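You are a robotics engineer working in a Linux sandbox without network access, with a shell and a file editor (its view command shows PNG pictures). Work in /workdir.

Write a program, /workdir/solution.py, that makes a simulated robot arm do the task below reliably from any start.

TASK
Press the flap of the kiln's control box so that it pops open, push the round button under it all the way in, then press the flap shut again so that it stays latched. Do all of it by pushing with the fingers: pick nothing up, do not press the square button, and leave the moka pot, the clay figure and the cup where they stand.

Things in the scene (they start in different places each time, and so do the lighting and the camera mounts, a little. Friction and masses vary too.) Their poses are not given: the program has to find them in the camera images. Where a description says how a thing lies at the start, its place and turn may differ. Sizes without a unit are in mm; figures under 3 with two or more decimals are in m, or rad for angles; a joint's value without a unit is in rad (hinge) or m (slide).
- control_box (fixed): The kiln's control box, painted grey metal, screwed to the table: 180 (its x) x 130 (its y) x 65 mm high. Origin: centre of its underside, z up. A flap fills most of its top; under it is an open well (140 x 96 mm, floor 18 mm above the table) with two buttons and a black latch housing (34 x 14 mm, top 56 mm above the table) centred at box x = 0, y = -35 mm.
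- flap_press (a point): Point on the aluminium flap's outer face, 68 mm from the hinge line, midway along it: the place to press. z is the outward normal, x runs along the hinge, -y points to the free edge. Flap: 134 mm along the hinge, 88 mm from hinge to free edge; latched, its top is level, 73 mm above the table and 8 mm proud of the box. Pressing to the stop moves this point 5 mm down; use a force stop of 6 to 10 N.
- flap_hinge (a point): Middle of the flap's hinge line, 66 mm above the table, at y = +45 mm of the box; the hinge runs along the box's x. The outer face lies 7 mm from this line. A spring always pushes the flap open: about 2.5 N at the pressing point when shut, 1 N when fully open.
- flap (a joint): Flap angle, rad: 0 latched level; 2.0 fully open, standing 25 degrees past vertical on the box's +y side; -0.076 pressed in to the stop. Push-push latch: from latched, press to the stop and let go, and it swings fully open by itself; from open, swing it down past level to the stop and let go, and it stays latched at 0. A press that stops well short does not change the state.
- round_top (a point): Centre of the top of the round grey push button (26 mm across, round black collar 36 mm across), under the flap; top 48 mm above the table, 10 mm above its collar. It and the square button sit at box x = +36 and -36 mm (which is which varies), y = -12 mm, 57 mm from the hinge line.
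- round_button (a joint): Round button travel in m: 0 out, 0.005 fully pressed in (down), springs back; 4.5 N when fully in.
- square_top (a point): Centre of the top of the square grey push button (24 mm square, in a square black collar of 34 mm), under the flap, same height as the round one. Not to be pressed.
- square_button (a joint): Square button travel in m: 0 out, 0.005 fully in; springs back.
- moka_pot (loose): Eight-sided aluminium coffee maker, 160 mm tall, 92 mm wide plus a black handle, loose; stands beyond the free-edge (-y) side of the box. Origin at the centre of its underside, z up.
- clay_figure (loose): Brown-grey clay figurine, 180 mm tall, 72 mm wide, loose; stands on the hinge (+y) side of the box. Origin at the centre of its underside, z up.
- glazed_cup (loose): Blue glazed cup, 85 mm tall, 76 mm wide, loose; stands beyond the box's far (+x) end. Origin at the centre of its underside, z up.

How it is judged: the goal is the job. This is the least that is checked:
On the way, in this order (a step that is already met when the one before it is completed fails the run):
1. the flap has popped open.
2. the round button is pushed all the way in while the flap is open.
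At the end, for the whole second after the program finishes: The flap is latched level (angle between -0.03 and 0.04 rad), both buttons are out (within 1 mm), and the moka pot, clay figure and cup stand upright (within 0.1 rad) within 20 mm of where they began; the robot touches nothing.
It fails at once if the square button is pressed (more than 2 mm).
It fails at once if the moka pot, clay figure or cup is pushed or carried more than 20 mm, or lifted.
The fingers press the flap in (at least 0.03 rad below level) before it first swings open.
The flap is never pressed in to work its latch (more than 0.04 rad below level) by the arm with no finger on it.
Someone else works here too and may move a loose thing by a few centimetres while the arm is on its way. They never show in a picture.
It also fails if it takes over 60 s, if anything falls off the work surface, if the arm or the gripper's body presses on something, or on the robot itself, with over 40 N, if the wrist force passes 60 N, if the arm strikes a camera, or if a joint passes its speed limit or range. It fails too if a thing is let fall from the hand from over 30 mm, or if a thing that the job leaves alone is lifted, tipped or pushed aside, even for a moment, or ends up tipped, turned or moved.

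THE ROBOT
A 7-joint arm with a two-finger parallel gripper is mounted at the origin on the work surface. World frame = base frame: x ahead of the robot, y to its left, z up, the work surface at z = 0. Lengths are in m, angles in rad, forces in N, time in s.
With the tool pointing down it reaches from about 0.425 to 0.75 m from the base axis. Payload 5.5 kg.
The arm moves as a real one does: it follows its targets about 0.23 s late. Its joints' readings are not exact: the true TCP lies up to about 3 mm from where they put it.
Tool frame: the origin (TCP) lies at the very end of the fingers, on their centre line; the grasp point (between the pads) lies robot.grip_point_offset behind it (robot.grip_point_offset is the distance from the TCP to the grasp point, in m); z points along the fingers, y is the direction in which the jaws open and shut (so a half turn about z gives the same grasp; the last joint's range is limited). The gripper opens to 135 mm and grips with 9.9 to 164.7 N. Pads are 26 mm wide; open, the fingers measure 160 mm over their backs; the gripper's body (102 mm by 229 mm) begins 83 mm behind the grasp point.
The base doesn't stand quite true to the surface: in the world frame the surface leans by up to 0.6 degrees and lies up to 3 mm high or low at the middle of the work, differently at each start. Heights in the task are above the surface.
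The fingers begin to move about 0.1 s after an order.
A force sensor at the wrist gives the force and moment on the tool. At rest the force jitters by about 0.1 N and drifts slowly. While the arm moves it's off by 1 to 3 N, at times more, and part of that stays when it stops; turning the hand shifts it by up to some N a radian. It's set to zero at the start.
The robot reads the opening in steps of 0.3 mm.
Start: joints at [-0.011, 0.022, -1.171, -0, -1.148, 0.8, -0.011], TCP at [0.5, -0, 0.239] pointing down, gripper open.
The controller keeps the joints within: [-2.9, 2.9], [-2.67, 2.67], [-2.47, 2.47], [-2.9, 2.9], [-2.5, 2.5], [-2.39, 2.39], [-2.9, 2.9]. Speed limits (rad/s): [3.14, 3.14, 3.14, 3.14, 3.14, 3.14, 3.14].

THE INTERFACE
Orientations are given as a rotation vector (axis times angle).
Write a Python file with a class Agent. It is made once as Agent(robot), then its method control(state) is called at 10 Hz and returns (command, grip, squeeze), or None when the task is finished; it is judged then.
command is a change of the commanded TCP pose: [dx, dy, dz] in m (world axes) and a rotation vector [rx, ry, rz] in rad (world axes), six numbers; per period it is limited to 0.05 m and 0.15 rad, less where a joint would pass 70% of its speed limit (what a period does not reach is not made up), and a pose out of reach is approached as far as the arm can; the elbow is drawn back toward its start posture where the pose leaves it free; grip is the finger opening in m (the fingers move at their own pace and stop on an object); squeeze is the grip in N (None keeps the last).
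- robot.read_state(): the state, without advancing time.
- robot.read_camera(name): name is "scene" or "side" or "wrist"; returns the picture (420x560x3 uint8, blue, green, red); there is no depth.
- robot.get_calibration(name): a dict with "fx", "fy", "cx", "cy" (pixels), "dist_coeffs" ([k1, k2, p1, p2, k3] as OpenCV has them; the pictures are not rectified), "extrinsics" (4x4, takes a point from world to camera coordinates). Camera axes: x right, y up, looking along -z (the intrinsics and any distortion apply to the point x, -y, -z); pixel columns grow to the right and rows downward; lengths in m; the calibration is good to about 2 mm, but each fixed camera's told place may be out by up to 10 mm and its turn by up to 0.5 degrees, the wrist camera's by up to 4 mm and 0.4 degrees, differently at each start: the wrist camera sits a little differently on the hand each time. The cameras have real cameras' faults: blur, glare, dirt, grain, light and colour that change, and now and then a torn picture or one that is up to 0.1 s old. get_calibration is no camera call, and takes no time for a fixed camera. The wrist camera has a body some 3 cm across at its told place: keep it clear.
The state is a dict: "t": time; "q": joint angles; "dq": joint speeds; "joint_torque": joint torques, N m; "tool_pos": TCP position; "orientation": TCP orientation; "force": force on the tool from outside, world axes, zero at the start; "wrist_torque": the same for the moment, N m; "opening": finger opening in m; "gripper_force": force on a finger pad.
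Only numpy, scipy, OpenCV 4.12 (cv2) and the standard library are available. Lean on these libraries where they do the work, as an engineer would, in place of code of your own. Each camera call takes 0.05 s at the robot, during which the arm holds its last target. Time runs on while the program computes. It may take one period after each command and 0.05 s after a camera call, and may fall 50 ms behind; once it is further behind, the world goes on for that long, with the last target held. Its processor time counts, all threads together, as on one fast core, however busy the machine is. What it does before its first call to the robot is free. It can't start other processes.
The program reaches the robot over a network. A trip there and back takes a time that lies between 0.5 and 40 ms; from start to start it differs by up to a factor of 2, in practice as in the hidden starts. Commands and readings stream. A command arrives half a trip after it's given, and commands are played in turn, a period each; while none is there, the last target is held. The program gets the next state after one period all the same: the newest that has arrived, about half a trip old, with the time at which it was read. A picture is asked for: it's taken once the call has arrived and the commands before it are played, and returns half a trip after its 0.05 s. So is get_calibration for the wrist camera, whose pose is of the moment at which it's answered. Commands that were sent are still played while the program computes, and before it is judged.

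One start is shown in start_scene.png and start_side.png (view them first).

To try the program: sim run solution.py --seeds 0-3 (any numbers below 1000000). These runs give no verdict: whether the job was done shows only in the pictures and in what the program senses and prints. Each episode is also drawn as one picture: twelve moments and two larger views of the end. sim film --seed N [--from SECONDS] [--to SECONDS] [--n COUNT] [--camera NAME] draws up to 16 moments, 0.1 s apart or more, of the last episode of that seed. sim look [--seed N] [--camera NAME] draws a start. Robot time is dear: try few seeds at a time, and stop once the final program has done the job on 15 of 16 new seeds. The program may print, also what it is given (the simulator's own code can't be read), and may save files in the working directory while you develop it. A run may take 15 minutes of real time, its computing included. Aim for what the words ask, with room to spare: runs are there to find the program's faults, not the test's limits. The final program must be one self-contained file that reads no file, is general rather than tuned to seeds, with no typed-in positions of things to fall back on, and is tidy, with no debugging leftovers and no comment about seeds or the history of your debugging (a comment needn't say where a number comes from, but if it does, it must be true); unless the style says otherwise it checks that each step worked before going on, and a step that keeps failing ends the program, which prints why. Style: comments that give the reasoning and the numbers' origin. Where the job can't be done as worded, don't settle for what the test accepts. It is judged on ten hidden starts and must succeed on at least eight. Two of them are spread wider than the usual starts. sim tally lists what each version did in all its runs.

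View /workdir/start_scene.png

View /workdir/start_side.png

```bash
cd /workdir; ls -la; sim --help; sim run --help; sim look --help; sim film --help; nproc; python3 -V
```

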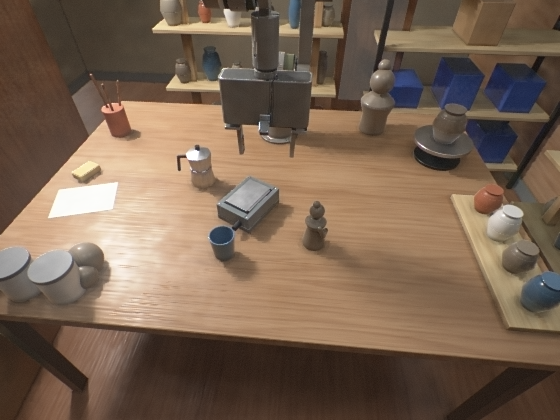

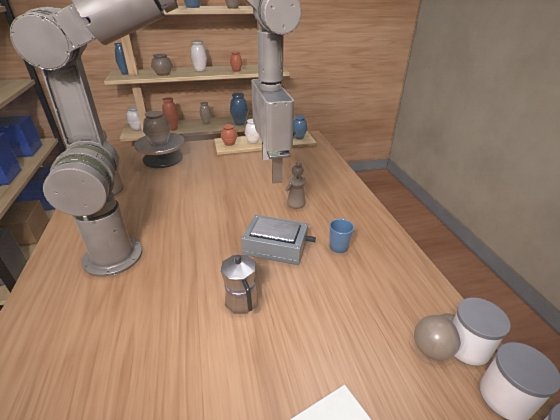

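```text
total 592
drwxr-xr-x  3 agent agent   4096 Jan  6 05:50 .
drwxr-xr-x 23 root  root    4096 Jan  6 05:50 ..
drwxr-xr-x  2 agent agent   4096 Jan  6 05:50 pics
-rw-r--r--  1 agent agent 303876 Jan  1  1970 start_scene.png
-rw-r--r--  1 agent agent 285659 Jan  1  1970 start_side.png
usage: sim [-h] {run,look,film,tally} ...

positional arguments:
  {run,look,film,tally}

options:
  -h, --help            show this help message and exit
usage: sim run [-h] [--seeds SEEDS] [--film] program

positional arguments:
  program

options:
  -h, --help     show this help message and exit
  --seeds SEEDS
  --film
usage: sim look [-h] [--seed SEED] [--camera CAMERA]

options:
  -h, --help       show this help message and exit
  --seed SEED
  --camera CAMERA
usage: sim film [-h] [--seed SEED] [--from START] [--to STOP] [--n N]
                [--camera CAMERA]

options:
  -h, --help       show this help message and exit
  --seed SEED
  --from START
  --to STOP
  --n N
  --camera CAMERA
4
Python 3.13.15
```

```bash
cd /workdir; for s in 0 1 2 3; do sim look --seed $s --camera wrist; done; sim look --seed 1; ls pics; sim tally
```

```text
picture: /workdir/pics/look_1.png
picture: /workdir/pics/look_2.png
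picture: /workdir/pics/look_3.png
picture: /workdir/pics/look_4.png
picture: /workdir/pics/look_5.png
look_1.png
look_2.png
look_3.png
look_4.png
look_5.png
no runs yet
```

```bash
cd /workdir; python3 -c "
import cv2,numpy as np
I=[cv2.imread(f'pics/look_{i}.png') for i in range(1,6)]
print([i.shape for i in I])
cv2.imwrite('m.png',np.vstack([np.hstack(I[:2]),np.hstack(I[2:4])]))"
```

View /workdir/m.png

View /workdir/pics/look_5.png

```text
[(420, 560, 3), (420, 560, 3), (420, 560, 3), (420, 560, 3), (420, 560, 3)]
```

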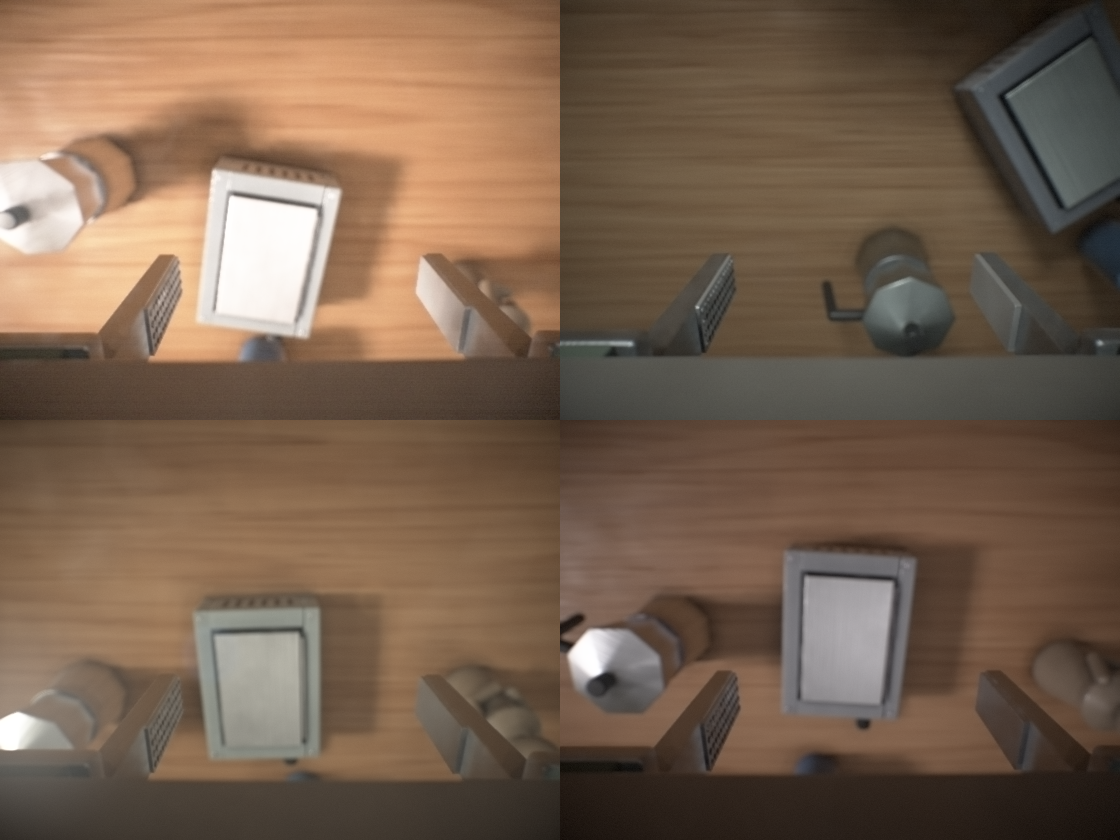

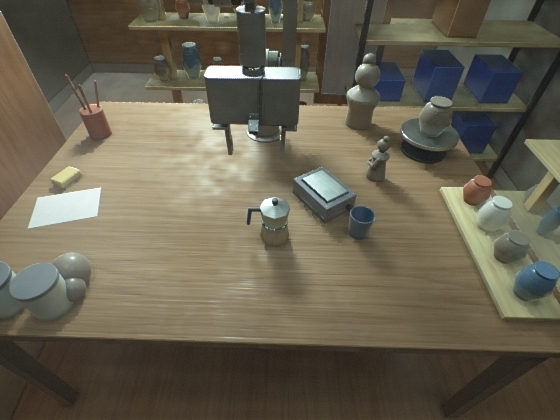

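```bash
cd /workdir; mkdir -p looks; for s in $(seq 0 23); do for c in scene wrist side; do p=$(sim look --seed $s --camera $c | awk '{print $2}'); cp $p looks/${c}_$s.png; done; done; python3 -c "
import cv2,numpy as np
I=[cv2.imread(f'looks/scene_{i}.png')[100:320,120:440] for i in range(24)]
cv2.imwrite('m.png',np.vstack([np.hstack(I[4*k:4*k+4]) for k in range(6)]))"
```

View /workdir/m.png

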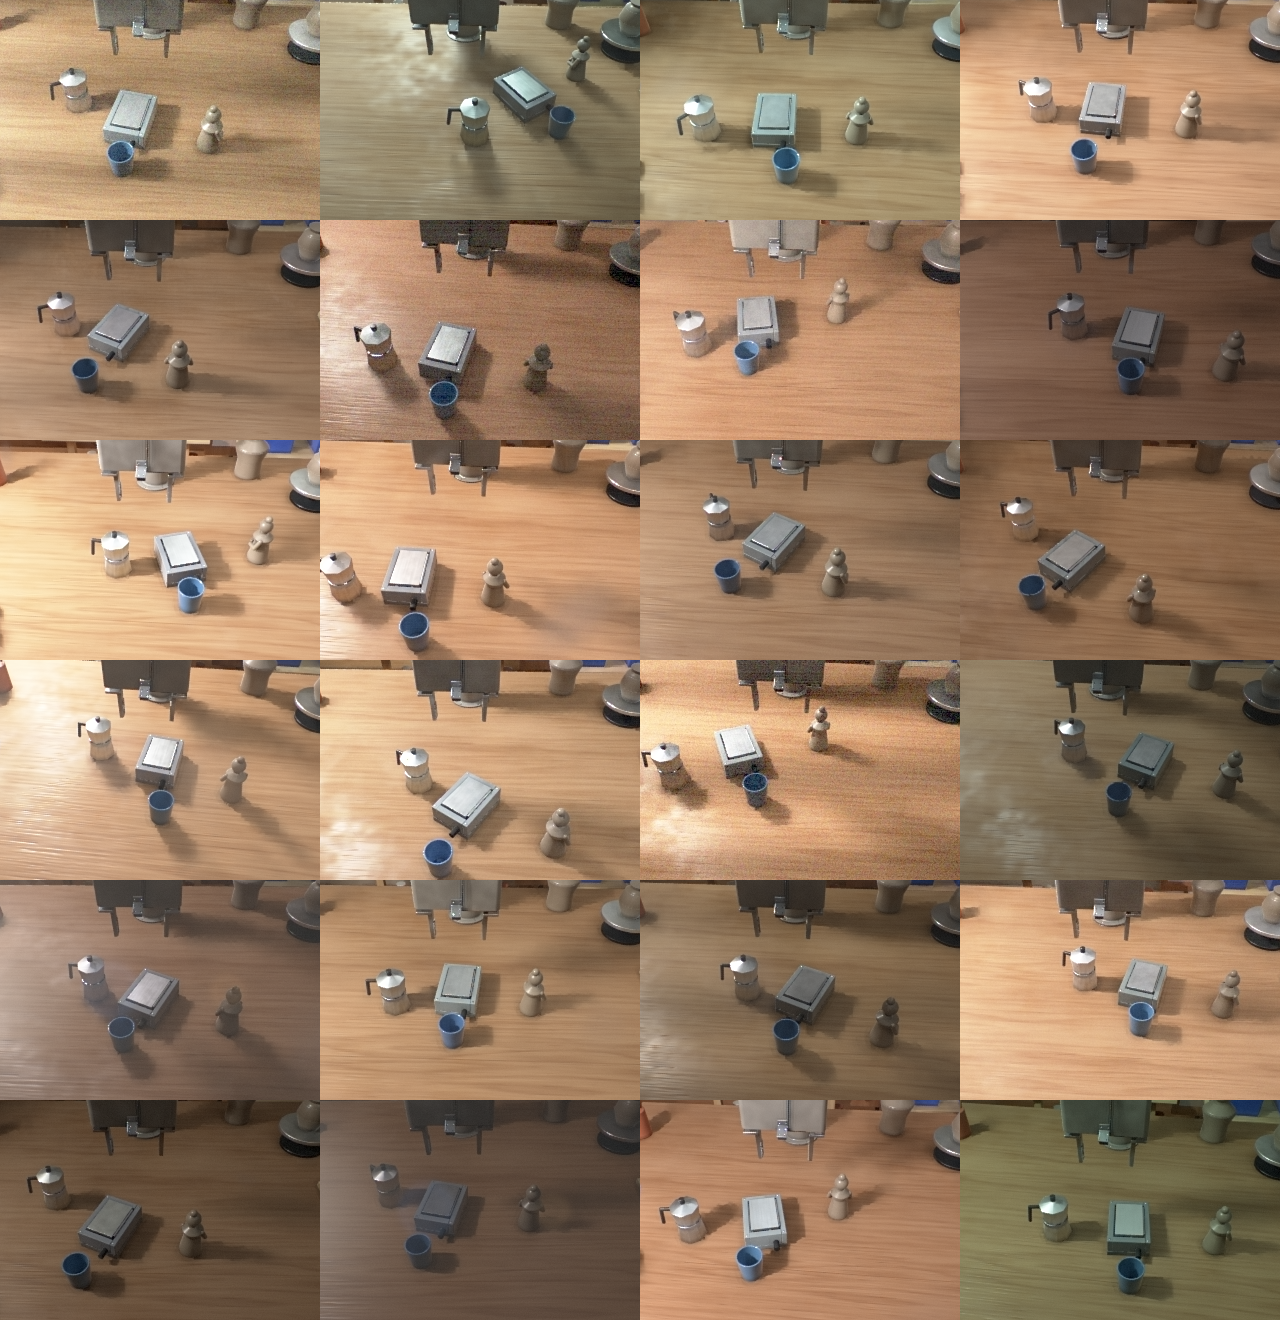

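```bash
cd /workdir; mkdir -p data; cat > probe.py <<'E'
import numpy as np, cv2, pickle, time
from scipy.spatial.transform import Rotation as R
class Agent:
    def __init__(s, robot):
        s.r=robot; s.g=s.run(); s.D=[]; s.log=[]
    def snap(s,n):
        im=s.r.read_camera(n); c=s.r.get_calibration(n); s.D.append((n,im,c,s.st))
    def control(s,st):
        s.st=st; s.log.append(st)
        return next(s.g,None)
    def run(s):
        print(s.r.grip_point_offset, s.st)
        for n in ('scene','side','wrist'):
            s.snap(n); c=s.D[-1][2]; print(n,{k:v for k,v in c.items() if k!='extrinsics'}); print(np.linalg.inv(c['extrinsics']).round(4))
        for i in range(10): yield [0.008,0,0.016,0,0,0],0.135,None
        for i in range(6): yield [0]*6,0.135,None
        for n in ('scene','side','wrist'): s.snap(n)
        for i in range(15): yield [0]*6,0,20
        for n in ('scene','side','wrist'): s.snap(n)
        pickle.dump((s.D,s.log),open(f'data/probe_{int(s.D[0][1].sum())}.pkl','wb'))
E
sim run probe.py --seeds 1-1; ls data
```

```text
seed 1: ran (5.05 s)
  peaks (forces smoothed over 0.04 s; joint_speed as a share of its limit): {'wrist_N': 1.84, 'joint_speed': 0.25}
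  printed:
    0.0115 {'t': 0.0, 'q': array([-1.13991385e-02,  2.29777010e-02, -1.17157290e+00,  7.05812012e-05,
           -1.14815402e+00,  8.00207278e-01, -1.14018182e-02]), 'dq': array([-0.00192837, -0.00011777,  0.00293435,  0.00170607,  0.00089895,
            0.00194895,  0.00090821]), 'joint_torque': array([-3.82190733e-02, -5.19414931e+01,  3.96240588e+01, -1.67366700e+00,
            5.89874254e+00, -6.27540749e-02,  1.78697370e-02]), 'tool_pos': array([4.99633873e-01, 3.07571839e-05, 2.37961502e-01]), 'orientation': array([ 4.49950222e-05, -3.14027423e+00, -1.26651159e-04]), 'force': array([0., 0., 0.]), 'wrist_torque': array([ 0.00258796, -0.00592114,  0.00175183]), 'gripper_force': 0.0, 'opening': 0.13524}
    scene {'fx': 333.13, 'fy': 332.79749999999996, 'cx': 273.67249999999996, 'cy': 208.49375, 'dist_coeffs': array([0., 0., 0., 0., 0.])}
    [[-0.031  -0.7022  0.7113  1.2992]
     [ 0.9995 -0.0269  0.017   0.0679]
     [ 0.0072  0.7115  0.7026  0.7974]
     [ 0.      0.      0.      1.    ]]
    side {'fx': 341.50375, 'fy': 341.02250000000004, 'cx': 284.65375, 'cy': 210.17375, 'dist_coeffs': array([-0.05142,  0.05872, -0.00047,  0.00085, -0.01933])}
    [[ 0.9637  0.1749 -0.2016  0.3311]
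     [-0.265   0.5363 -0.8013 -0.8779]
     [-0.032   0.8257  0.5632  0.7129]
     [ 0.      0.      0.      1.    ]]
    wrist {'fx': 377.3933333333334, 'fy': 379.6333333333333, 'cx': 279.5, 'cy': 209.5, 'dist_coeffs': array([-0.06587,  0.06   ,  0.     ,  0.     ,  0.     ])}
    [[-4.000e-04 -9.500e-01 -3.124e-01  3.997e-01]
     [ 1.000e+00 -6.000e-04  5.000e-04 -1.060e-02]
     [-7.000e-04 -3.124e-01  9.500e-01  4.319e-01]
     [ 0.000e+00  0.000e+00  0.000e+00  1.000e+00]]
seed 1 drawn, picture: /workdir/pics/film_1_1.png
1 run
probe_63026768.pkl
```

View /workdir/pics/film_1_1.png

```bash
cd /workdir; python3 -c "
import cv2,numpy as np,pickle,glob
D,L=pickle.load(open(glob.glob('data/probe*')[0],'rb'))
I=[d[1] for d in D]
cv2.imwrite('m.png',np.vstack([np.hstack(I[3:6]),np.hstack(I[6:9])]))
for s in L: print(round(s['t'],2),s['tool_pos'].round(4),s['force'].round(2),round(s['opening'],4))
"
```

View /workdir/m.png

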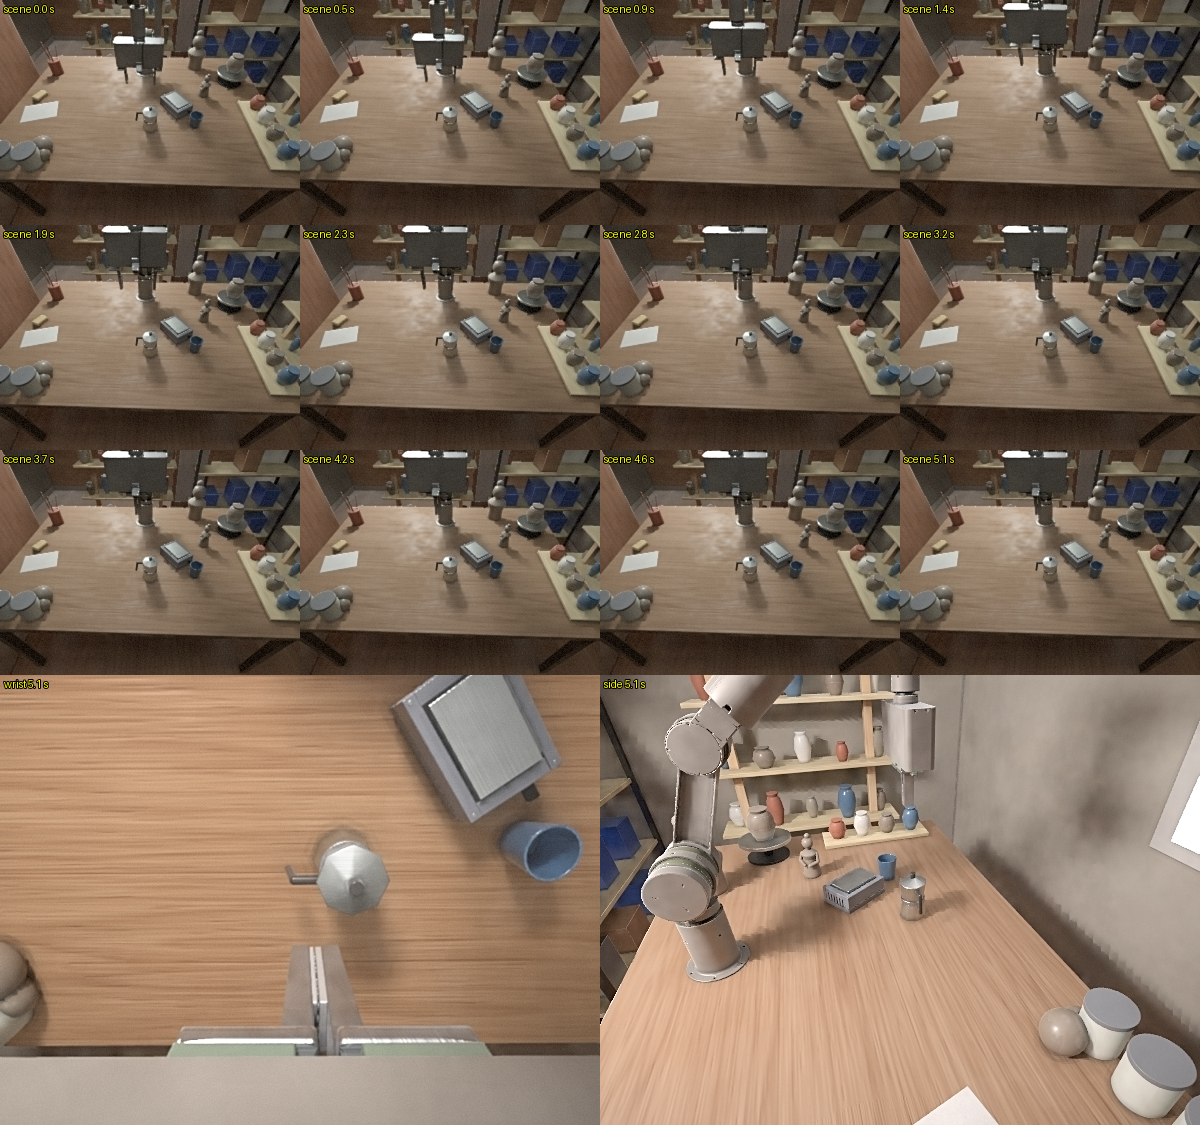

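```text
0.0 [0.4996 0.     0.238 ] [0. 0. 0.] 0.1352
0.31 [0.4996 0.     0.238 ] [ 0.03  0.11 -0.05] 0.1352
0.41 [0.5019 0.     0.2428] [-0.47  0.04 -0.41] 0.1349
0.51 [ 5.071e-01 -1.000e-04  2.539e-01] [-0.45  0.89  0.29] 0.1349
0.61 [ 5.140e-01 -1.000e-04  2.676e-01] [-0.23  0.66 -0.71] 0.1349
0.71 [ 5.216e-01 -2.000e-04  2.827e-01] [ 0.05  0.15 -1.26] 0.1349
0.81 [ 5.295e-01 -3.000e-04  2.983e-01] [ 0.06 -0.13  0.14] 0.1349
0.91 [ 5.375e-01 -4.000e-04  3.143e-01] [-0.22  0.74 -0.73] 0.1349
1.01 [ 5.455e-01 -5.000e-04  3.303e-01] [-0.42 -0.34  0.44] 0.1349
1.11 [ 0.5535 -0.0006  0.3464] [-0.74  0.34 -0.45] 0.1349
1.21 [ 0.5616 -0.0007  0.3626] [ 0.13  0.27 -0.99] 0.1349
1.31 [ 0.5696 -0.0008  0.3786] [0.04 0.35 1.8 ] 0.1349
1.41 [ 0.5755 -0.0008  0.3902] [1.04 0.22 0.91] 0.1349
1.51 [ 0.5779 -0.0009  0.3958] [0.15 0.16 0.78] 0.1349
1.61 [ 0.5789 -0.0009  0.3978] [-0.08  0.48 -0.2 ] 0.1349
1.71 [ 0.5794 -0.0009  0.3983] [ 0.01 -0.02 -0.16] 0.1349
1.81 [ 0.5797 -0.0009  0.3985] [-0.02  0.24 -0.1 ] 0.1349
2.12 [ 5.806e-01 -1.000e-04  3.994e-01] [ 0.05  0.08 -0.  ] 0.1349
2.23 [0.5807 0.     0.3996] [ 0.3   0.2  -0.01] 0.1256
2.33 [0.581  0.     0.3996] [0.28 0.06 0.38] 0.1066
2.42 [0.5809 0.     0.3984] [ 0.1  -0.04 -0.08] 0.0866
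2.52 [0.5808 0.     0.3973] [-0.03  0.28  0.12] 0.0663
2.62 [0.5807 0.     0.3963] [0.02 0.26 0.03] 0.046
2.73 [0.5806 0.     0.3962] [ 0.08 -0.22 -0.21] 0.0261
2.83 [5.804e-01 1.000e-04 3.971e-01] [0.06 0.09 0.06] 0.0064
2.92 [5.802e-01 1.000e-04 3.978e-01] [-0.19  0.08  0.12] 0.0006
3.02 [5.801e-01 1.000e-04 3.982e-01] [ 0.08 -0.14  0.14] 0.0003
3.12 [5.800e-01 1.000e-04 3.983e-01] [-0.07  0.06  0.15] 0.0003
3.23 [5.800e-01 1.000e-04 3.984e-01] [ 0.17  0.04 -0.04] 0.0003
3.33 [5.800e-01 1.000e-04 3.985e-01] [-0.    0.13  0.06] 0.0003
3.42 [5.800e-01 1.000e-04 3.985e-01] [0.06 0.23 0.02] 0.0003
3.52 [5.800e-01 1.000e-04 3.985e-01] [0.04 0.02 0.11] 0.0003
```

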